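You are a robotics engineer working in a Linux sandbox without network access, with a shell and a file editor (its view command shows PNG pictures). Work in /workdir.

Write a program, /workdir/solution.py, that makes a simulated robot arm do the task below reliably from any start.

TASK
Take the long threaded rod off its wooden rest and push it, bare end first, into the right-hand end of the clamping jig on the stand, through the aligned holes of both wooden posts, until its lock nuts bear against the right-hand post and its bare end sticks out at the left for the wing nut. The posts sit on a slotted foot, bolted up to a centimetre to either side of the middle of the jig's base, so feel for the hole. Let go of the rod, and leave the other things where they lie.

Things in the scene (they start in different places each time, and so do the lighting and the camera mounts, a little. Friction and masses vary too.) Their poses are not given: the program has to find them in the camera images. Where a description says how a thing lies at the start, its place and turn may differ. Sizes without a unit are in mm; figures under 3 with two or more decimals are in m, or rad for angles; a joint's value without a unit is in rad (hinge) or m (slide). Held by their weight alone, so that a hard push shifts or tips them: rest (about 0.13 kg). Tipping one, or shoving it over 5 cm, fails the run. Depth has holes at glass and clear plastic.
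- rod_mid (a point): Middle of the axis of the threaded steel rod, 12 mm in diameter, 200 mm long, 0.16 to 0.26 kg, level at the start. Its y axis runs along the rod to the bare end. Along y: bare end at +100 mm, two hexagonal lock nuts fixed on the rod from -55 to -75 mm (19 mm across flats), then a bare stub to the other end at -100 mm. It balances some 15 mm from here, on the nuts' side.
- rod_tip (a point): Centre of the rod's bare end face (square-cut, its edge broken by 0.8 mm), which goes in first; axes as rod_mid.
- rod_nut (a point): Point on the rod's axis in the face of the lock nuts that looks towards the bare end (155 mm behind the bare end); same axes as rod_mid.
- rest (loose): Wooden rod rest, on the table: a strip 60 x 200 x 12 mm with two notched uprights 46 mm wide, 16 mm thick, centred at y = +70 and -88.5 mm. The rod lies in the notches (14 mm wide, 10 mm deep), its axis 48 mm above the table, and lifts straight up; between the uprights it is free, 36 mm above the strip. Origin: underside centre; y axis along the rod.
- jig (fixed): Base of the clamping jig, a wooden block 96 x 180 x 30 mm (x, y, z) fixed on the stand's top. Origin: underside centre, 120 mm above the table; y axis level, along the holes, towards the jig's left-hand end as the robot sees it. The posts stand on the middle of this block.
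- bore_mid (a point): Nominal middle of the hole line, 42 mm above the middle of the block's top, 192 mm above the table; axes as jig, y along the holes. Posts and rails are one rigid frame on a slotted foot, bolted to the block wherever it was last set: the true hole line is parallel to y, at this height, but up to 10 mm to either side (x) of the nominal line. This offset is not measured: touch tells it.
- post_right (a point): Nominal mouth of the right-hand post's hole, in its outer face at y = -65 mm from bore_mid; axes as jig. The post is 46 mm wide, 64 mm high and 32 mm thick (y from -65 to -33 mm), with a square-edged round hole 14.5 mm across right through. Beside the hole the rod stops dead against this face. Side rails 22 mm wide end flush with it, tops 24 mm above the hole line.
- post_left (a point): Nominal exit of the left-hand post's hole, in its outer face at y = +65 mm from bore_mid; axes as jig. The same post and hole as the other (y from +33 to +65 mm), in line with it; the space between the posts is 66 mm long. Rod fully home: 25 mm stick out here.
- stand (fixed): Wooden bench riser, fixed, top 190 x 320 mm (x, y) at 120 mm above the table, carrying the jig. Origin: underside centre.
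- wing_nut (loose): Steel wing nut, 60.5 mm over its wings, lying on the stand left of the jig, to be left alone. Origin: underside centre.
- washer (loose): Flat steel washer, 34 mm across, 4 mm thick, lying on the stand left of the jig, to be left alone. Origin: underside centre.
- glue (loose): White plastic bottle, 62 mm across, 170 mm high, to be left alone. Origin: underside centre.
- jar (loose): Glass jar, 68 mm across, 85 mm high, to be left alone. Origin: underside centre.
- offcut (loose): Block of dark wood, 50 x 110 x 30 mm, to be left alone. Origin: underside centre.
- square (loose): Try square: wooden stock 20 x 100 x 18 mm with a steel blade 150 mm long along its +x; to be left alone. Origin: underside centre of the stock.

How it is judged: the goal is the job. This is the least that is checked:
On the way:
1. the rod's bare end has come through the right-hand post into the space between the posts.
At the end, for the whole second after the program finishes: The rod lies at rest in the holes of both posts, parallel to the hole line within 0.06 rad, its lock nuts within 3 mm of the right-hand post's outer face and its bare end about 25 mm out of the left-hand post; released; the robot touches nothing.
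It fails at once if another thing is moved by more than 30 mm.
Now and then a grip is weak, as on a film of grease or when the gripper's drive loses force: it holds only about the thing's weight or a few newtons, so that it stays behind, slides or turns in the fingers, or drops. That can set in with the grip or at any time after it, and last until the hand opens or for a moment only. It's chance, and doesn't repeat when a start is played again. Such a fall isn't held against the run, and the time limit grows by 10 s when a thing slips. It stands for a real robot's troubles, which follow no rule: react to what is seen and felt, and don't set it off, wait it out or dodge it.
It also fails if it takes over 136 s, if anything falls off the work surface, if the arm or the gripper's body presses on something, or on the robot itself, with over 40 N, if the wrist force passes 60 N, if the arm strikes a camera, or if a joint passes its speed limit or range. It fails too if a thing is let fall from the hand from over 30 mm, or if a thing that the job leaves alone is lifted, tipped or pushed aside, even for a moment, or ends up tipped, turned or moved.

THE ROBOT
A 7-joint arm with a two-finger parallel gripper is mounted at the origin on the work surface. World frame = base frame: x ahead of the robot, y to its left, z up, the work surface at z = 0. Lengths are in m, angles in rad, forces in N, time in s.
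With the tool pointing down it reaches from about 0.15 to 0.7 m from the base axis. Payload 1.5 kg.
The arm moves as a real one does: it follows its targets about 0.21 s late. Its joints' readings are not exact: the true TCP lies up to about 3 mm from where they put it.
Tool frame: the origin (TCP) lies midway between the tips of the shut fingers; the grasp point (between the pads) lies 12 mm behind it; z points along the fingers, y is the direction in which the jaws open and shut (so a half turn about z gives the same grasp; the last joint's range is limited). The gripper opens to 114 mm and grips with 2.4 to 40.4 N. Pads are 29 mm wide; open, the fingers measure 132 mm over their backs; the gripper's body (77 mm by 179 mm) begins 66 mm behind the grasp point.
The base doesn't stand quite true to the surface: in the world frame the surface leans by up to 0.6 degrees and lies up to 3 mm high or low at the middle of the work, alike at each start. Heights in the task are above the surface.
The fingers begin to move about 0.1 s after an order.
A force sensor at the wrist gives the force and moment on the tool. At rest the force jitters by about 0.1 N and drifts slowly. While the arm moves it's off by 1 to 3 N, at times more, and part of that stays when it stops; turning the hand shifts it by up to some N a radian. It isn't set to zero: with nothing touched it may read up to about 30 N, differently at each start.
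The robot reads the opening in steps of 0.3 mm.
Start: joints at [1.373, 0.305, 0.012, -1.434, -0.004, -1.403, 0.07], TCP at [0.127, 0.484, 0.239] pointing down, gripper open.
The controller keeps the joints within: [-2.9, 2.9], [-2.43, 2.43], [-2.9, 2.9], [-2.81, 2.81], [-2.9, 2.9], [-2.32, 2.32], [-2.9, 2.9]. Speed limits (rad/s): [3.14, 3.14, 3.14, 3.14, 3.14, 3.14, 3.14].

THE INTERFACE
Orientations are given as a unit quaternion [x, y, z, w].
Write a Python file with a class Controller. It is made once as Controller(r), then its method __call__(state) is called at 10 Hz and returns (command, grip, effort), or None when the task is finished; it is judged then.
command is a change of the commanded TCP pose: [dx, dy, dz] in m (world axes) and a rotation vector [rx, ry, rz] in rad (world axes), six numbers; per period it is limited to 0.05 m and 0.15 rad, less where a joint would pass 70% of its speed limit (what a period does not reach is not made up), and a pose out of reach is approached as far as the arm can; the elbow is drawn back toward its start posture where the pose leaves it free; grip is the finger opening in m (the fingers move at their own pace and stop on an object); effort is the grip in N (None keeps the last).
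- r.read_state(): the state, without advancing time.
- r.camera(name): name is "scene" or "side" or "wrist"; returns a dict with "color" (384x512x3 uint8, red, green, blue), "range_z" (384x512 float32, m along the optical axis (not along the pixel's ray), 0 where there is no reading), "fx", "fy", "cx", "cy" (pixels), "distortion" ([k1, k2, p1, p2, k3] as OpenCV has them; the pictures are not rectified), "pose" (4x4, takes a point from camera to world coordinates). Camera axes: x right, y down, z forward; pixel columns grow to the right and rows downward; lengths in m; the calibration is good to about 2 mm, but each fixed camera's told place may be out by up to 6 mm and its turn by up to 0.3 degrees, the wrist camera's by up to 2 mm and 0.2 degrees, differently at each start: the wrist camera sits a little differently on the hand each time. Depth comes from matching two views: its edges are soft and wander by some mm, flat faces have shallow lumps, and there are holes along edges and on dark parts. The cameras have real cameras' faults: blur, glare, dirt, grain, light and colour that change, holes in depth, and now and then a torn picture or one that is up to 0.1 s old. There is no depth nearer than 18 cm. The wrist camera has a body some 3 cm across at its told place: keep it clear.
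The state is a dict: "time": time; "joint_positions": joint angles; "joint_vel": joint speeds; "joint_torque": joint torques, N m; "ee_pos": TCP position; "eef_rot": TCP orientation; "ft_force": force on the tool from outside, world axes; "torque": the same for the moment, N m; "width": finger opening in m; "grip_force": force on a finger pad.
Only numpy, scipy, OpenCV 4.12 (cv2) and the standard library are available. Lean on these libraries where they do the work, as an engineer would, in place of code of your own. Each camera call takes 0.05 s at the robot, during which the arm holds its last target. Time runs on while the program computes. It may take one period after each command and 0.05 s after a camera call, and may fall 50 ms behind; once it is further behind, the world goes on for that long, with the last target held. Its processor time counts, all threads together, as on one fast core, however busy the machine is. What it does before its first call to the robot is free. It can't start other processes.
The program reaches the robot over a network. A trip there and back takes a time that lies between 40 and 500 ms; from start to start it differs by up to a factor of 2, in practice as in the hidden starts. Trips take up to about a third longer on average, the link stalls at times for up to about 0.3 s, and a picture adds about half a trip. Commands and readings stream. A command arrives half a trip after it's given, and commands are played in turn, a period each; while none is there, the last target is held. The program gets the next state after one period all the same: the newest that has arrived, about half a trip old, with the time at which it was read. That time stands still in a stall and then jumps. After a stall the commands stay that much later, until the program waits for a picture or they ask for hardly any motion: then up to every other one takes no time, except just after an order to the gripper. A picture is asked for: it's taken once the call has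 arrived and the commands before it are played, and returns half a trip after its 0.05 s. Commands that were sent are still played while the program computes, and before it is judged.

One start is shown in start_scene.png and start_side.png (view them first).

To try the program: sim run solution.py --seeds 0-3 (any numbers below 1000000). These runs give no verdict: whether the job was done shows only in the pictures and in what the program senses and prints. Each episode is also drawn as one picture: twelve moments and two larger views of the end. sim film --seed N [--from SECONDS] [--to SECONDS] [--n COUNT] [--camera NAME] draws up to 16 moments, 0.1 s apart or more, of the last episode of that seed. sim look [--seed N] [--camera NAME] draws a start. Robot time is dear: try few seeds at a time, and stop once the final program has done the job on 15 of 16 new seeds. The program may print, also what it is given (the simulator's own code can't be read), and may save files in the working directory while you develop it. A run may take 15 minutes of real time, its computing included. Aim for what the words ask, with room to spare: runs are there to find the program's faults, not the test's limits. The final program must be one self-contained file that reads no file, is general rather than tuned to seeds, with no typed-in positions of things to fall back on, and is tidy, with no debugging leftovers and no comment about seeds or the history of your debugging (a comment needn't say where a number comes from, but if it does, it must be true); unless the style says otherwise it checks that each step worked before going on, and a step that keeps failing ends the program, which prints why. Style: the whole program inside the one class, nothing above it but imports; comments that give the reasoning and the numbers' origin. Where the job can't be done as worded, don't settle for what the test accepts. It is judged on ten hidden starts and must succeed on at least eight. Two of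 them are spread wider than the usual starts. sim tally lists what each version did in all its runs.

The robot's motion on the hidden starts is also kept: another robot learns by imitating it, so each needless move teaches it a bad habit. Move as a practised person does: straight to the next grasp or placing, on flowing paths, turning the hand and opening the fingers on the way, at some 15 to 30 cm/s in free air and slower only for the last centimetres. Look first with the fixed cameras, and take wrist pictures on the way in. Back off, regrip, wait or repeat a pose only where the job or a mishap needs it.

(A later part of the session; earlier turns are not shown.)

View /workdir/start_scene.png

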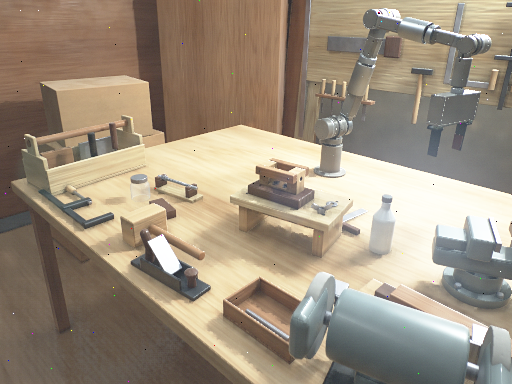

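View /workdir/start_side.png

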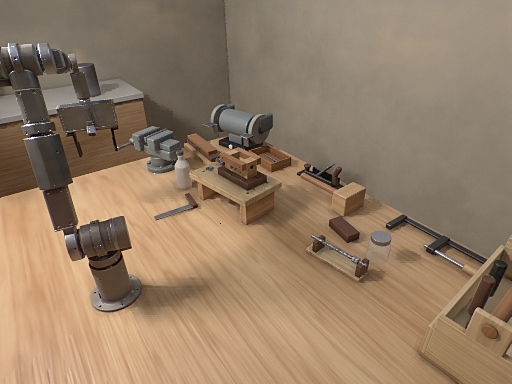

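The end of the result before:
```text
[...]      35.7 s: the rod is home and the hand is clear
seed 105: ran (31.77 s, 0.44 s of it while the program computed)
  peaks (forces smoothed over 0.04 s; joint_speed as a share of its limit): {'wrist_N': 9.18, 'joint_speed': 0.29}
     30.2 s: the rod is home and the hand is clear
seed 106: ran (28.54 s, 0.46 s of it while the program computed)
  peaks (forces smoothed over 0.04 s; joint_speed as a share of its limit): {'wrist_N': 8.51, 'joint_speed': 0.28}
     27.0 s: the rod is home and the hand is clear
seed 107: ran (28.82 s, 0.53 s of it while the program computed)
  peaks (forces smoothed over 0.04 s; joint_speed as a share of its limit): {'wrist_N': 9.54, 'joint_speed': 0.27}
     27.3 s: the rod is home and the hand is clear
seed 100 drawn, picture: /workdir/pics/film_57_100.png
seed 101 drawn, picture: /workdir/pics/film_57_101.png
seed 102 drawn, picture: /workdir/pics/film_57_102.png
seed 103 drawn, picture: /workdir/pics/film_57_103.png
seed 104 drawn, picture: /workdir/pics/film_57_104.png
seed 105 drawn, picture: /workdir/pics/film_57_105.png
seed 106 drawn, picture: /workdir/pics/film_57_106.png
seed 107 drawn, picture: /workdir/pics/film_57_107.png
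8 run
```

View /workdir/pics/film_57_104.png

```bash
cd /workdir; sim run solution.py --seeds 108-115 | grep -v -e printed
```

```bash
cd /workdir; sed -n '330,$p' solution.py
```

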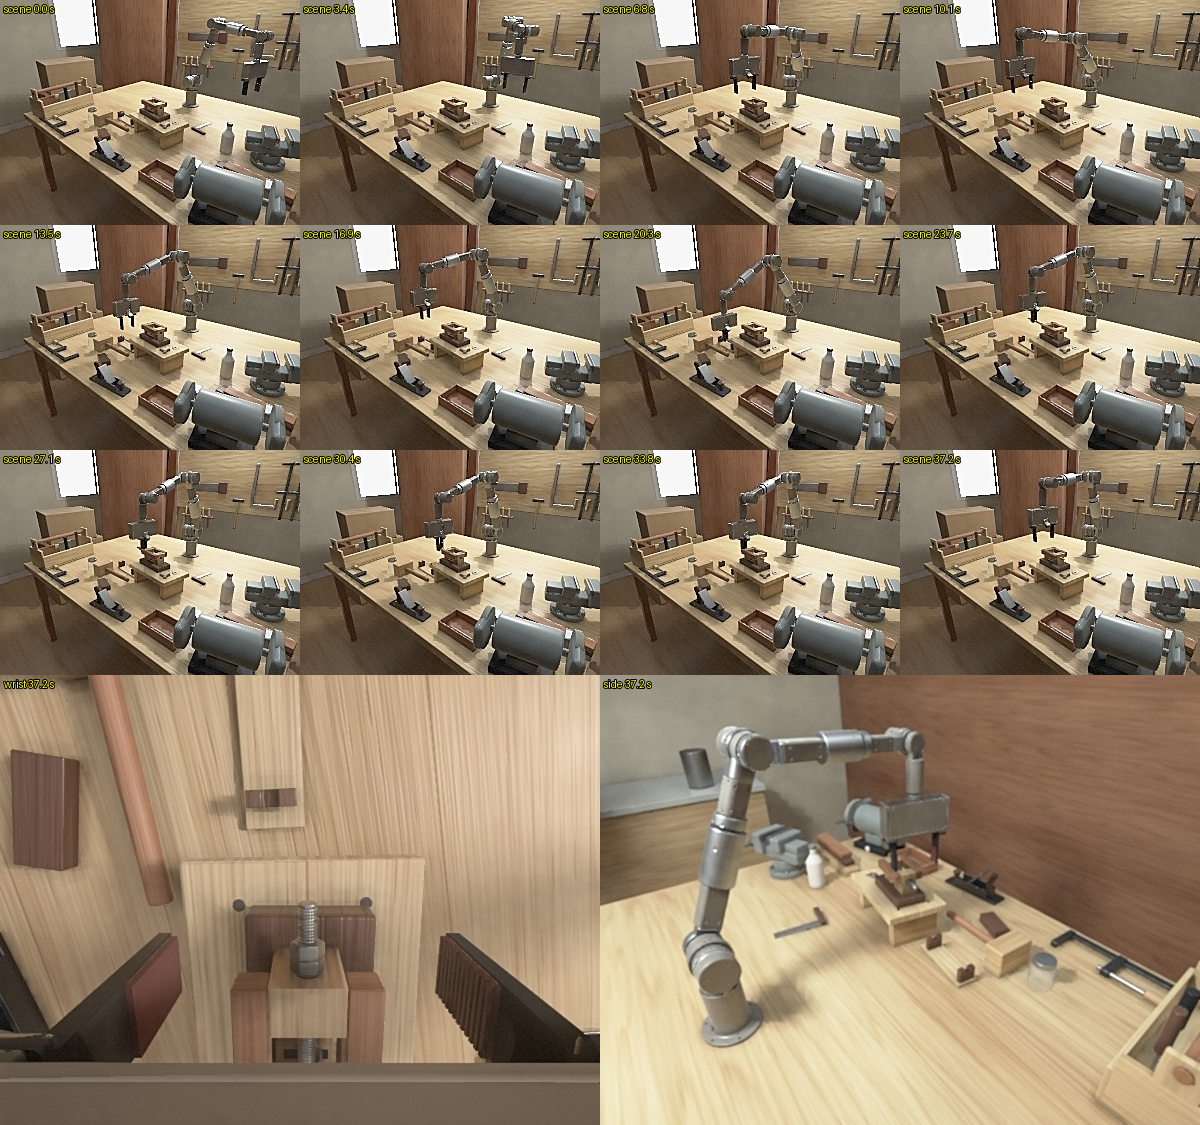

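```text
seed 108: ran (33.21 s, 0.51 s of it while the program computed)
  peaks (forces smoothed over 0.04 s; joint_speed as a share of its limit): {'wrist_N': 9.28, 'joint_speed': 0.33}
     17.1 s: the tip stops at a depth of 0 mm, feeling for the hole
     31.7 s: the rod is home and the hand is clear
seed 109: ran (29.72 s, 0.43 s of it while the program computed)
  peaks (forces smoothed over 0.04 s; joint_speed as a share of its limit): {'wrist_N': 9.43, 'joint_speed': 0.31}
     28.1 s: the rod is home and the hand is clear
seed 110: ran (27.9 s, 0.42 s of it while the program computed)
  peaks (forces smoothed over 0.04 s; joint_speed as a share of its limit): {'wrist_N': 8.89, 'joint_speed': 0.3}
     26.4 s: the rod is home and the hand is clear
seed 111: ran (27.94 s, 0.52 s of it while the program computed)
  peaks (forces smoothed over 0.04 s; joint_speed as a share of its limit): {'wrist_N': 7.84, 'joint_speed': 0.24}
     26.5 s: the rod is home and the hand is clear
seed 112: ran (27.44 s, 0.46 s of it while the program computed)
  peaks (forces smoothed over 0.04 s; joint_speed as a share of its limit): {'wrist_N': 7.93, 'joint_speed': 0.41}
     26.0 s: the rod is home and the hand is clear
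seed 113: ran (26.82 s, 0.55 s of it while the program computed)
  peaks (forces smoothed over 0.04 s; joint_speed as a share of its limit): {'wrist_N': 7.76, 'joint_speed': 0.26}
     25.4 s: the rod is home and the hand is clear
seed 114: ran (27.92 s, 0.47 s of it while the program computed)
  peaks (forces smoothed over 0.04 s; joint_speed as a share of its limit): {'wrist_N': 8.05, 'joint_speed': 0.29}
     26.5 s: the rod is home and the hand is clear
seed 115: ran (26.67 s, 0.42 s of it while the program computed)
  peaks (forces smoothed over 0.04 s; joint_speed as a share of its limit): {'wrist_N': 8.29, 'joint_speed': 0.25}
     25.2 s: the rod is home and the hand is clear
seed 108 drawn, picture: /workdir/pics/film_65_108.png
seed 109 drawn, picture: /workdir/pics/film_65_109.png
seed 110 drawn, picture: /workdir/pics/film_65_110.png
seed 111 drawn, picture: /workdir/pics/film_65_111.png
seed 112 drawn, picture: /workdir/pics/film_65_112.png
seed 113 drawn, picture: /workdir/pics/film_65_113.png
seed 114 drawn, picture: /workdir/pics/film_65_114.png
seed 115 drawn, picture: /workdir/pics/film_65_115.png
8 run
```

```text

    def advance(self, goal):
        """Move along the hole line. True at the goal, False if the rod has been stopped.

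        The readings show a command's effect up to 0.9 s later, and the arm gives by about 1.6 N/mm
        (both measured). So the force is bounded by letting the command go no more than 15 mm past a
        face until the tip is felt to be through, and by crossing those 15 mm slowly.
        """
        faces = np.array([0.0, self.SECOND_POST, self.HOME, np.inf])
        speed, trail = 0.0, []
        offset = self.pose - self.pose_at(self.depth)
        while True:
            now, felt = self.state["time"], self.felt_tip()[1]
            trail.append((now, felt))
            still_for = now - max([time for time, depth in trail if depth < felt - 0.0005], default=trail[0][0])
            force = (self.state["ft_force"] - self.free_force) @ self.jig_axes
            resistance = -force[1]
            # The sensor is off by up to 3 N in motion, so a small force counts only with a stall.
            pressing = resistance > (2.5 if felt > self.HOME - 0.006 else 4) and now > trail[0][0] + 1.0
            if resistance > 15 or (pressing and still_for > 0.3) or still_for > 2.0:
                return False
            face = faces[faces > felt - 0.0035][0]      # contact was felt within 2.5 mm of where expected
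            if self.depth >= goal and (face > goal or felt > goal - 0.001):
                return True
            limit = min(goal, face + 0.015, felt + 0.050)
            # Brake at 0.1 m/s2, so as to cross a face at 14 mm/s and to stop at the limit.
            to_face, to_limit = max(face - 0.005 - self.depth, 0), max(limit - self.depth, 0)
            speed = min(speed + 0.015, 0.06, np.sqrt(0.014 ** 2 + 0.2 * to_face), np.sqrt(0.2 * to_limit))
            self.depth = max(self.depth, min(self.depth + speed * self.PERIOD, limit))
            if felt > 0.005:
                # Yield to the hole's wall beyond the sensor's error, slowly because of the delay.
                side = force[[0, 2]]
                self.aim = self.aim + 0.0006 * self.PERIOD * np.clip(side - np.clip(side, -1.5, 1.5), -4, 4)
            offset *= 0.7       # a regripped rod starts a little off the line
            yield from self.send(self.pose_at(self.depth) + offset)

    def feel_for_hole(self, stop):
        """Rest the tip on the face and slide it about until it drops into the hole."""
        self.report(f"the tip stops at a depth of {stop * 1000:.0f} mm, feeling for the hole")
        first = stop < self.SECOND_POST / 2
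        lever = stop - self.FIRST_HOLE
        aim, slant = self.aim.copy(), self.slant.copy()
        self.depth = stop + 0.004       # presses with about 5 N (measured)
        yield from self.glide(self.pose_at(self.depth))
        tip = self.felt_tip()
        for offset in self.search_path(first):
            before, tip = tip, self.felt_tip()
            if tip[1] > stop + 0.0025:
                break
            if first:
                self.aim = aim + offset
            else:
                self.slant = slant + offset / lever     # swivels the rod in the first hole
            yield from self.send(self.pose_at(self.depth))
        else:
            self.aim, self.slant, self.jig_doubted = aim, slant, True
            raise self.Mishap("no hole is felt")
        hole = (before + tip)[[0, 2]] / 2
        if first:
            # Sight is good to about 1 mm; a greater error in height means that the rod has turned.
            droop = hole[1] - np.clip(hole[1], -0.001, 0.001)
            self.hold = (self.hold[0] + (0, 0, droop), self.hold[1] + droop / self.CARRY_GRIP)
            self.aim = hole - (0, droop)
        else:
            self.slant = (hole - aim) / lever
        self.depth += 0.004
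        yield from self.glide(self.pose_at(self.depth), speed=0.05)

    def search_path(self, first):
        """Offsets (across, up) of the tip, one per period. The wrist gives, and friction makes the
        tip trail its command by some 4.5 mm (measured), so the strokes are long and straight."""
        if first:
            # The likeliest cause is a rod that has drooped in a weak grip: go straight up and back,
            # steering against the sideways drift that the pressure causes.
            line, across = self.aim[0], 0.0
            for up in np.r_[np.arange(0, 0.023, 0.0005), np.arange(0.023, 0, -0.001)]:
                across = np.clip(across + 0.08 * (line - self.felt_tip()[0]), -0.004, 0.004)
                yield np.array([across, up])
        # Then sweep from side to side, 18 mm in 1.3 s, in rows well within the hole's 2.5 mm of play.
        rows = 0.0017 * np.array([0, -1, -2, -3, 0, 1, 2, 3, 4])
        row_ends = (np.arange(len(rows))[:, None] + (-0.4, 0.4)).ravel()
        for phase in np.arange(0, len(rows), self.PERIOD / 1.3):
            yield np.array([0.018 / np.pi * np.arcsin(np.sin(np.pi * phase)), np.interp(phase, row_ends, np.repeat(rows, 2))])

    def felt_tip(self):
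        """Where the joints' readings put the held rod's tip, in the jig's axes."""
        return self.in_jig(self.state["ee_pos"] + Rotation.from_quat(self.state["eef_rot"]).apply(self.hold[0]))

    # ------------------------------------------------------------------ motion

    def send(self, pose):
        """One period towards a pose, watching that a held rod is still there."""
        if self.hold is not None and self.state["width"] < 0.007:
            hand = Rotation.from_quat(self.state["eef_rot"])
            where = self.state["ee_pos"] + hand.apply(self.hold[0] + (self.ROD_LENGTH / 2, 0, 0))
            self.rod_in_jig = self.depth is not None and self.felt_tip()[1] > 0.01
            if np.linalg.norm((where - self.rod_guess[0])[:2]) > 0.04:
                self.rod_guess, self.rod_strayed = (where, self.pose[5] + np.pi / 2), True
            self.hold = self.depth = None
            raise self.Mishap("the rod has slipped out of the fingers")
        turn = self.orientation(pose) * self.orientation(self.pose).inv()
        command = np.r_[pose[:3] - self.pose[:3], turn.as_rotvec()]
        self.pose = pose.copy()
        yield command

    def wait(self, seconds, until=lambda: False):
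        for _ in range(round(seconds / self.PERIOD)):
            if until():
                return
            yield from self.send(self.pose)

    def read_pose(self):
        tool = Rotation.from_quat(self.state["eef_rot"]).as_matrix()
        return self.hand_pose(self.state["ee_pos"], -tool[:, [1, 0, 2]])

    def arrived(self):
        error = self.read_pose() - self.pose
        return np.linalg.norm(error[:3]) < 0.003 and np.linalg.norm(error[3:]) < 0.015

    def settle(self):
        """Wait for the hand to arrive in free air. If it stops elsewhere, part of a command was cut
        off at a limit of the arm: count on from the reading and make up the difference."""
        yield from self.wait(2.0, until=self.arrived)
        if not self.arrived():
            goal, self.pose = self.pose, self.read_pose()
            yield from self.glide(goal, speed=0.08)
            yield from self.wait(1.5, until=self.arrived)
        if not self.arrived():
            raise self.Failure("the arm cannot reach the hole line")

    def curve(self, goal, leave=None, arrive=None, turn_from=0.0):
        """Poses along a cubic Bezier curve; leave and arrive point from its ends to its handles."""
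        span = goal - self.pose
        leave = span[:3] / 3 if leave is None else leave
        arrive = -span[:3] / 3 if arrive is None else arrive
        u = np.linspace(0, 1, 101)[:, None]
        place = self.pose[:3] + 3 * u * (1 - u) ** 2 * leave + 3 * u * u * (1 - u) * (span[:3] + arrive) + u ** 3 * span[:3]
        if turn_from:
            u = np.sin(np.pi / 2 * np.clip((u - turn_from) / (1 - turn_from), 0, 1)) ** 2
        return np.c_[place, self.pose[3:] + u * span[3:]]

    def glide(self, goal, leave=None, arrive=None, speed=0.26, turn_from=0.0):
        """Follow a curve with soft ramps, turning at 1.3 rad/s at most (the limit is 1.5)."""
        poses = self.curve(goal, leave, arrive, turn_from)
        steps = np.diff(poses, axis=0)
        costs = np.maximum(np.linalg.norm(steps[:, :3], axis=1) / speed, np.linalg.norm(steps[:, 3:], axis=1) / 1.3)
        progress = np.r_[0, np.cumsum(costs + 1e-9)]
        ramp = min(0.6, np.sqrt(0.6 * progress[-1]))
        count = max(2, int(np.ceil((max(progress[-1], ramp) + ramp) / self.PERIOD)))
        times = (np.arange(count) + 0.5) * self.PERIOD
        pace = np.sin(np.pi / 2 * np.minimum(np.minimum(times, times[::-1]) / ramp, 1)) ** 2
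        for done in np.cumsum(pace) / pace.sum() * progress[-1]:
            yield from self.send(np.array([np.interp(done, progress, column) for column in poses.T]))

    def hop(self, goal):
        """Travel to a pose, rising early or sinking late so as to keep above the things between."""
        span = goal[:3] - self.pose[:3]
        if span[2] > 0:
            yield from self.glide(goal, leave=span * (0, 0, 1), arrive=-span * (1, 1, 0) / 3, turn_from=0.15)
        else:
            yield from self.glide(goal, leave=span * (1, 1, 0) / 3, arrive=-span * (0, 0, 0.8))

    def clears_jig(self, poses):
        """Whether the held rod keeps 2 cm from the posts' frame, and from the base and stand below."""
        rod = self.hold[0] + np.outer(np.linspace(0, self.ROD_LENGTH, 6), (1, 0, 0))
        x, y, z = self.in_jig(np.vstack([pose[:3] + self.orientation(pose).apply(rod) for pose in poses[15::4]])).T
        frame = (abs(x) < 0.07) & (y > -0.02) & (y < 0.15) & (z < 0.05)
        stand = (abs(x) < 0.14) & (y > -0.08) & (y < 0.33) & (z < -0.02)
        return not np.any(frame | stand)

    # ------------------------------------------------------------------ geometry

    @staticmethod
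    def orientation(pose):
        return Rotation.from_rotvec([pose[3], pose[4], 0]) * Rotation.from_euler("xz", [np.pi, pose[5]])

    def hand_yaw(self, yaw, place):
        """The turn of this yaw that the last joint can reach: it stands at about bearing - yaw."""
        bearing = np.arctan2(place[1], place[0])
        joint = (bearing - yaw + np.pi) % (2 * np.pi) - np.pi
        if abs(joint) > 2.75:
            raise self.Failure("the rod points where the wrist cannot turn")
        return bearing - joint

    def hand_pose(self, place, axes):
        """Fingers down the axes' z and the camera on their -y side, where it sees the nuts."""
        tilt = Rotation.align_vectors(axes[:, 2], [0, 0, 1])[0]
        back = tilt.inv().apply(-axes[:, 1])
        return np.r_[place, tilt.as_rotvec()[:2], self.hand_yaw(np.arctan2(back[1], back[0]), place)]

    def pose_at(self, depth):
        """The hand pose that holds the rod on the hole line with its tip at this depth."""
        across, up = self.aim + self.slant * (depth - self.FIRST_HOLE)
        tip = self.mouth() + self.jig_axes @ (across, depth, up)
        axes = self.axes(self.jig_axes @ (self.slant[0], 1, self.slant[1]), self.plane)
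        pose = self.hand_pose(tip, axes @ Rotation.from_euler("x", self.hold[1]).as_matrix())
        pose[:3] -= self.orientation(pose).apply(self.hold[0])
        return pose

    def mouth(self):
        """Mouth of the right-hand hole. The tool's y axis ran against the jig's x as it was seen."""
        return self.seen_mouth - self.camera_shift * self.jig_axes[:, 0]

    def in_jig(self, points):
        return (points - self.mouth()) @ self.jig_axes

    @staticmethod
    def axes(along, plane):
        """Axes with y in the given direction and x level with the table."""
        across = np.cross(along, [-plane[0], -plane[1], 1.0])
        axes = np.c_[across, along, np.cross(across, along)]
        return axes / np.linalg.norm(axes, axis=0)

    def level_axes(self, yaw, plane):
        flat = np.array([-np.sin(yaw), np.cos(yaw)])
        return self.axes(np.r_[flat, flat @ plane[:2]], plane)

    @staticmethod
    def yaw_of(axes):
        return np.arctan2(axes[1, 0], axes[0, 0])

    # ------------------------------------------------------------------ sight

    def picture(self, name):
        pic = self.robot.camera(name)
        self.state = self.robot.read_state()
        return pic

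    @staticmethod
    def lens(pic):
        return np.array([[pic["fx"], 0, pic["cx"]], [0, pic["fy"], pic["cy"]], [0, 0, 1]]), pic["distortion"]

    def cloud(self, pic):
        """World points of the pixels that have depth, in the order of the pixels."""
        z = pic["range_z"].ravel()
        if pic["fx"] not in self.rays:
            pixels = np.indices(pic["range_z"].shape)[::-1].reshape(2, -1).T.astype(np.float32)
            flat = cv2.undistortPoints(pixels[:, None].copy(), *self.lens(pic))[:, 0]
            self.rays[pic["fx"]] = np.c_[flat, np.ones(len(flat))]
        return (self.rays[pic["fx"]][z > 0] * z[z > 0, None]) @ pic["pose"][:3, :3].T + pic["pose"][:3, 3]

    def sample(self, pic, image, points, on_hand=False):
        """An image's values where a 2-D array of points (world, or tool frame if on_hand) appears."""
        turn, place = (self.CAMERA_TURN, self.CAMERA_AT) if on_hand else (pic["pose"][:3, :3], pic["pose"][:3, 3])
        pixels = cv2.projectPoints((points.reshape(-1, 3) - place) @ turn, np.zeros(3), np.zeros(3), *self.lens(pic))[0]
        pixels = pixels.reshape(*points.shape[:2], 2).astype(np.float32)
        return cv2.remap(image.astype(np.float32), pixels, None, cv2.INTER_LINEAR, borderMode=cv2.BORDER_REPLICATE)

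    @staticmethod
    def table_plane(points):
        """The table as z = a x + b y + c in one camera's view, which takes up that camera's errors."""
        reach = np.hypot(points[:, 0], points[:, 1])
        low = points[(reach > 0.15) & (reach < 0.8) & (abs(points[:, 2]) < 0.025)][::7]
        if len(low) < 200:
            return None
        design = np.c_[low[:, :2], np.ones(len(low))]
        plane = np.array([0, 0, np.median(low[:, 2])])
        for band in (0.010, 0.005, 0.003, 0.003):
            near = abs(design @ plane - low[:, 2]) < band
            plane = np.linalg.lstsq(design[near], low[near, 2], rcond=None)[0]
        return plane

    @staticmethod
    def heights(points, plane):
        return points[:, 2] - points[:, :2] @ plane[:2] - plane[2]

    @staticmethod
    def height_map(points, heights, corner, shape, cell):
        """The greatest height in each cell of a grid, -1 where nothing was seen."""
        index = np.floor((points[:, :2] - corner) / cell).astype(int)
        inside = np.all((index >= 0) & (index < shape), axis=1)
        grid = np.full(shape, -1.0, np.float32)
        np.maximum.at(grid, tuple(index[inside].T), heights[inside].astype(np.float32))
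        return grid

    def map_cells(self):
        return self.MAP_CORNER + (np.indices(self.MAP_SHAPE).transpose(1, 2, 0) + 0.5) * self.MAP_CELL

    def survey(self):
        """Find jig and rod to about 1 cm and 0.1 rad by their heights. Returns the jig's centre and yaw."""
        for _ in range(3):
            maps = []
            for name in ("scene", "side"):
                points = self.cloud(self.picture(name))
                plane = self.table_plane(points)
                if plane is not None:
                    heights = self.heights(points, plane)
                    low = heights < 0.26    # leaves out the arm
                    maps.append(self.height_map(points[low], heights[low], self.MAP_CORNER, self.MAP_SHAPE, self.MAP_CELL))
            if len(maps) < 2:
                continue
            both, side = np.maximum(*maps), maps[1]
            # The jig: a 90 x 130 mm top with nothing as high around it, amid the stand's top.
            jig = self.match_shape([(abs(both - 0.214) < 0.014, [(2, 0.048, 0.068), (-1, 0.09, 0.10)]),
                                    (abs(both - 0.120) < 0.010, [(0.3, 0.085, 0.11), (-0.3, 0.05, 0.09)])], 0.78)
            # The rod: a lone ridge 200 mm long and 50 mm high, within the arm's reach (tool handles
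            # further off look alike). The scene camera smears it, or has the stand in the way.
            rod = self.match_shape([(abs(side - 0.050) < 0.014, [(1, 0.010, 0.10), (-0.7, 0.05, 0.13), (0.7, 0.028, 0.11)]),
                                    (side > 0.07, [(-1, 0.04, 0.12)]),
                                    (abs(side) < 0.02, [(-1, 0.005, 0.095)])], 0.72)
            # Well seen, they score about 0.013 and 0.003 m2.
            if jig[0] > 0.006 and rod[0] > 0.001:
                # Which end is which shows only from near; the first view must suit the wrist's range.
                awkward = np.arctan2(rod[1][1], rod[1][0]) - rod[2] > 1.1
                self.rod_guess = (np.r_[rod[1], 0.048], rod[2] + np.pi * awkward)
                self.free_table = abs(ndimage.median_filter(both, 3)) < 0.012
                return jig[1:]
        raise self.Failure("the fixed cameras do not find the jig and the rod")

    def match_shape(self, layers, reach):
        """Best (score, centre, yaw) within reach for masks weighed by boxes (weight, half x, half y)."""
        cells, cell = self.map_cells(), self.MAP_CELL
        unreachable = np.linalg.norm(cells, axis=2) > reach
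        gx, gy = np.mgrid[-23:24, -23:24] * cell
        found = []
        for yaw in np.radians(np.arange(-84, 91, 6)):
            x, y = abs(gx * np.cos(yaw) + gy * np.sin(yaw)), abs(gy * np.cos(yaw) - gx * np.sin(yaw))
            score = np.where(unreachable, -np.inf, 0)
            for mask, boxes in layers:
                kernel = sum(weight * np.clip((a - x) / cell + 0.5, 0, 1) * np.clip((b - y) / cell + 0.5, 0, 1)
                             for weight, a, b in boxes)
                score += cv2.filter2D(np.float32(mask), -1, np.float32(kernel), borderType=cv2.BORDER_CONSTANT)
            peak = np.unravel_index(score.argmax(), score.shape)
            found.append((score[peak] * cell ** 2, cells[peak], yaw))
        return max(found, key=lambda match: match[0])

    def free_spot(self):
        """The nearest point on the table, right of the stand, with room for rod and hand around it."""
        cells = self.map_cells()
        room = ndimage.distance_transform_edt(self.free_table) * self.MAP_CELL
        usable = (abs(np.linalg.norm(cells, axis=2) - 0.45) < 0.17) & ((cells - self.mouth()[:2]) @ self.jig_axes[:2, 1] < -0.17)
        cost = np.linalg.norm(cells - self.pose[:2], axis=2) + 10 * np.maximum(0.14 - room, 0)
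        spot = cells[usable][cost[usable].argmin()]
        return np.r_[spot, spot @ self.plane[:2] + self.plane[2]]

    def note_fingers(self, pic):
        """Find how far the wrist camera sits to the side of its told place (up to 2 mm, more than
        the hole's play) from the open fingertips, which are symmetric about the tool's axis."""
        if self.state["width"] < self.WIDE_OPEN - 0.002:
            return
        offsets = np.arange(-45, 46) * 1e-4
        edges = []
        for side in (-1, 1):
            x, y = np.meshgrid(np.linspace(-0.010, 0.010, 21), side * self.state["width"] / 2 + offsets)
            light = self.sample(pic, pic["color"], np.dstack([x, y, np.full_like(x, -0.001)]), on_hand=True)
            edges.append(-side * ndimage.gaussian_filter1d(np.log(light.mean(axis=(1, 2)) + 8), 4, order=1))
        self.finger_edges.append(np.maximum(edges, 1e-4))
        # A finger's edge is in every picture, a shadow's edge only in one: the product keeps the first.
        self.camera_shift = -offsets[np.log(self.finger_edges).sum(axis=0).argmax(axis=1)].mean()

    def measure_frame(self, pic, centre, yaw):
        """Mouth and axes of the hole line from the outline of the posts' frame, or None."""
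        points = self.cloud(pic)
        plane = self.table_plane(points)
        if plane is None:
            return None
        # The posts' tops lie 2 mm below the rails'.
        top = (abs(self.heights(points, plane) - self.RAIL_TOP + 0.001) < 0.004) \
            & (np.linalg.norm(points[:, :2] - centre, axis=1) < 0.11)
        solid = np.zeros(pic["range_z"].shape, np.uint8)
        solid[pic["range_z"] > 0] = top
        core = cv2.morphologyEx(solid, cv2.MORPH_OPEN, np.ones((3, 3)))[pic["range_z"] > 0] > 0
        if core.sum() < 5000:
            return None
        centre, size, angle = cv2.minAreaRect(points[core, :2].astype(np.float32))
        if np.abs(np.sort(size) - (0.090, 0.130)).max() > 0.004:
            return None
        yaw += (np.radians(angle) - yaw + np.pi / 4) % (np.pi / 2) - np.pi / 4
        axes = self.level_axes(yaw, plane)
        origin = np.r_[centre, np.dot(centre, plane[:2]) + plane[2] + self.RAIL_TOP]
        x, y, z = ((points[top] - origin) @ axes).T
        origin += axes[:, 2] * np.median(z[(abs(abs(x) - 0.034) < 0.007) & (abs(y) < 0.06)])
        # Depth edges wander, so each centre line is fitted to the whole length of two opposite edges.
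        band = np.linspace(-0.005, 0.005, 51)
        lines = []
        for k, half, stations in ((0, 0.045, np.linspace(-0.06, 0.06, 61)), (1, 0.065, np.linspace(-0.04, 0.04, 41))):
            low, high = (self.sample(pic, solid, origin + (edge + band)[:, None, None] * axes[:, k]
                                     + stations[:, None] * axes[:, 1 - k]).mean(axis=0) for edge in (-half, half))
            middles = (high - low) * np.ptp(band) / 2
            lines.append(optimize.least_squares(lambda line: line[0] + line[1] * stations - middles, (0, 0),
                                                loss="cauchy", f_scale=0.0005).x)
        origin += axes @ (lines[0][0], lines[1][0], self.HOLE_HEIGHT - self.RAIL_TOP)
        axes = self.level_axes(yaw - lines[0][1], plane)
        self.plane = plane
        return origin - 0.065 * axes[:, 1], axes

    def measure_rod(self, points, centre):
        """Middle and axes of the rod, wherever it lies in a wrist picture's points, or None."""
        plane = self.table_plane(points)
        if plane is None:
            return None
        cell, half = 0.002, 160
        corner = centre - half * cell
        grid = self.height_map(points, self.heights(points, plane), corner, (2 * half, 2 * half), cell)
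        grid = np.maximum(cv2.morphologyEx(grid, cv2.MORPH_CLOSE, np.ones((2, 2))), 0)
        # Candidates are straight ridges under 30 mm wide that stand 7 mm proud of their surroundings.
        ridges = cv2.morphologyEx(grid, cv2.MORPH_TOPHAT, cv2.getStructuringElement(cv2.MORPH_ELLIPSE, (15, 15))) > 0.007
        lines = cv2.HoughLinesP(ridges.astype(np.uint8), 1, np.pi / 180, 40, minLineLength=45, maxLineGap=6)
        if lines is None:
            return None
        crest, share = ndimage.maximum_filter(grid, 3), np.linspace(0, 1, 30)
        for line in sorted(lines.reshape(-1, 2, 2)[:, :, ::-1], key=lambda ends: -np.linalg.norm(ends[1] - ends[0]))[:12]:
            path = np.round(line[0] + share[:, None] * (line[1] - line[0])).astype(int)
            rise, base = stats.theilslopes(crest[tuple(path.T)], share)[:2]
            flat = corner + (line + 0.5) * cell
            ends = np.c_[flat, flat @ plane[:2] + plane[2] + base + np.array([0, rise]) - self.ROD_RADIUS]
            rod = self.fit_rod(points, plane, ends.mean(axis=0), ends[1] - ends[0])
            if rod is not None:
                return rod
        return None

    @staticmethod
    def slices(local):
        """Rows (y, middle x, width, crest z) for each 2 mm slice of points lying about the y axis."""
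        slot = np.round(local[:, 1] / 0.002).astype(int)
        rows = []
        for k in np.unique(slot):
            x, _, z = local[slot == k].T
            crest = abs(x - x.mean()) < 0.003
            if crest.sum() >= 2:
                rows.append((k * 0.002, x.mean(), np.ptp(x), z[crest].mean()))
        return np.reshape(rows, (-1, 4))

    def fit_rod(self, points, plane, middle, along):
        """Refine a rough line to the rod's axis; None unless it has the rod's length and its nuts."""
        points = points[np.linalg.norm(points - middle, axis=1) < 0.2]
        for _ in range(3):
            axes = self.axes(along, plane)
            local = (points - middle) @ axes
            rows = self.slices(local[(abs(local[:, 0]) < 0.014) & (local[:, 2] > 0) & (local[:, 2] < 0.015)])
            y, x, width, z = max(np.split(rows, np.flatnonzero(np.diff(rows[:, 0]) > 0.02) + 1), key=len).T
            bare = width < 0.015
            if bare.sum() < 35:
                return None
            (dx, x0), (dz, z0) = (stats.siegelslopes(values[bare], y[bare]) for values in (x, z))
            mid = (y[0] + y[-1]) / 2
            middle = middle + axes @ (x0 + dx * mid, mid, z0 + dz * mid - self.CREST)
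            along = axes @ (dx, 1, dz)
        # The nuts, 65 mm from the middle, stand 3.5 to 5 mm above the crest.
        rear, front = (np.interp(mid + end + np.linspace(-0.007, 0.007, 8), y, z - z0 - dz * y).mean() for end in (-0.065, 0.065))
        if abs(np.ptp(y) - self.ROD_LENGTH) > 0.008 or abs(rear - front) < 0.002:
            return None
        return middle, self.axes(along if rear > front else -along, plane)

    def measure_slide(self, tolerance):
        """How far the held rod's stub has moved towards the tip; beyond the tolerance, a second
        picture must agree, as one may be torn. A drooping rod shows too, being foreshortened."""
        slide = self.find_stub(self.picture("wrist"))
        if abs(slide) > tolerance:
            slide = min(slide, self.find_stub(self.picture("wrist")), key=abs)
        return slide

    def find_stub(self, pic):
        """The stub's end relative to where it should be, infinite if it is not within 4 cm.

        There is no depth this near, so it is found by colour: grey steel against warm wood.
        """
        tip, pitch = self.hold
        along, across = np.mgrid[-100:150, -20:21] * 0.0004
        points = tip + (self.ROD_LENGTH - along)[..., None] * (np.cos(pitch), 0, -np.sin(pitch)) \
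            + (across - self.camera_shift)[..., None] * (0, 1, 0)
        colour = np.log(self.sample(pic, pic["color"], points, on_hand=True) + 10)
        warmth = colour[..., 0] - colour[..., 2]
        # The flanks mirror the wood, so only the middle 5 mm count as steel.
        middle = warmth[:, abs(across[0]) < 0.0025].mean(axis=1)
        beside = np.minimum(warmth[:, :3].mean(axis=1), warmth[:, -3:].mean(axis=1))
        # Something grey behind the stub, such as the jar's lid, hides it. Touch must then decide.
        wood = np.log(np.median(pic["color"][:200:4, ::4], axis=(0, 1)) + 10) @ (1, 0, -1)
        if np.percentile(beside[abs(along[:, 0] - 0.005) < 0.015], 25) < 0.4 * wood:
            return 0.0
        # At the end the middle turns grey, and stays greyer than both sides for the next 20 mm.
        step = ndimage.correlate1d(middle, np.r_[np.ones(6), 0, -np.ones(6)] / 6)
        stripe = ndimage.uniform_filter1d(beside - middle, 50, origin=-25)
        score = np.minimum(step, 2 * stripe)[:200] + 0.1 * step[:200]
        return along[score.argmax(), 0] if score.max() > 0.06 else np.inf

    def measure_seat(self, pic):
        """Tip and direction of a rod in the first hole, from its stub, or None if there is none."""
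        local = self.in_jig(self.cloud(pic) - self.camera_shift * self.jig_axes[:, 0])
        x, y, z = local.T
        # The first hole's play lets the rod lean by 0.08 rad, hence a cone about the hole line.
        cone = (y < -0.004) & (y > -0.2) & (abs(x) < 0.014 - 0.08 * y) & (z < 0.018) & (z > -0.005 + 0.08 * y)
        rows = self.slices(local[cone])
        rows = np.split(rows, np.flatnonzero(np.diff(rows[:, 0]) > 0.012) + 1)[-1]
        rails = (abs(abs(x) - 0.034) < 0.008) & (abs(z - 0.024) < 0.004) & (abs(y) < 0.02)
        if len(rows) < 12 or rails.sum() < 100:
            return None
        stub = np.array([np.median(rows[1:10, 1]), rows[5, 0], np.median(rows[1:10, 3]) - self.CREST])
        crest = cone & (abs(x - stub[0]) < 0.003) & (abs(z - stub[2] - self.CREST) < 0.002) & (abs(y - rows[0, 0]) < 0.02)
        if crest.sum() < 30:
            return None
        # The stub's end is measured from the rails' ends in the same picture, so the errors cancel.
        end = np.percentile(y[crest], 3) - np.percentile(y[rails], 3)
        along = np.array([0, self.FIRST_HOLE, -0.001]) - stub      # the rod lies low in the hole
        along /= np.linalg.norm(along)
        tip = stub + along * (self.ROD_LENGTH + end - stub[1])
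        return self.mouth() + self.jig_axes @ tip, self.jig_axes @ along
```

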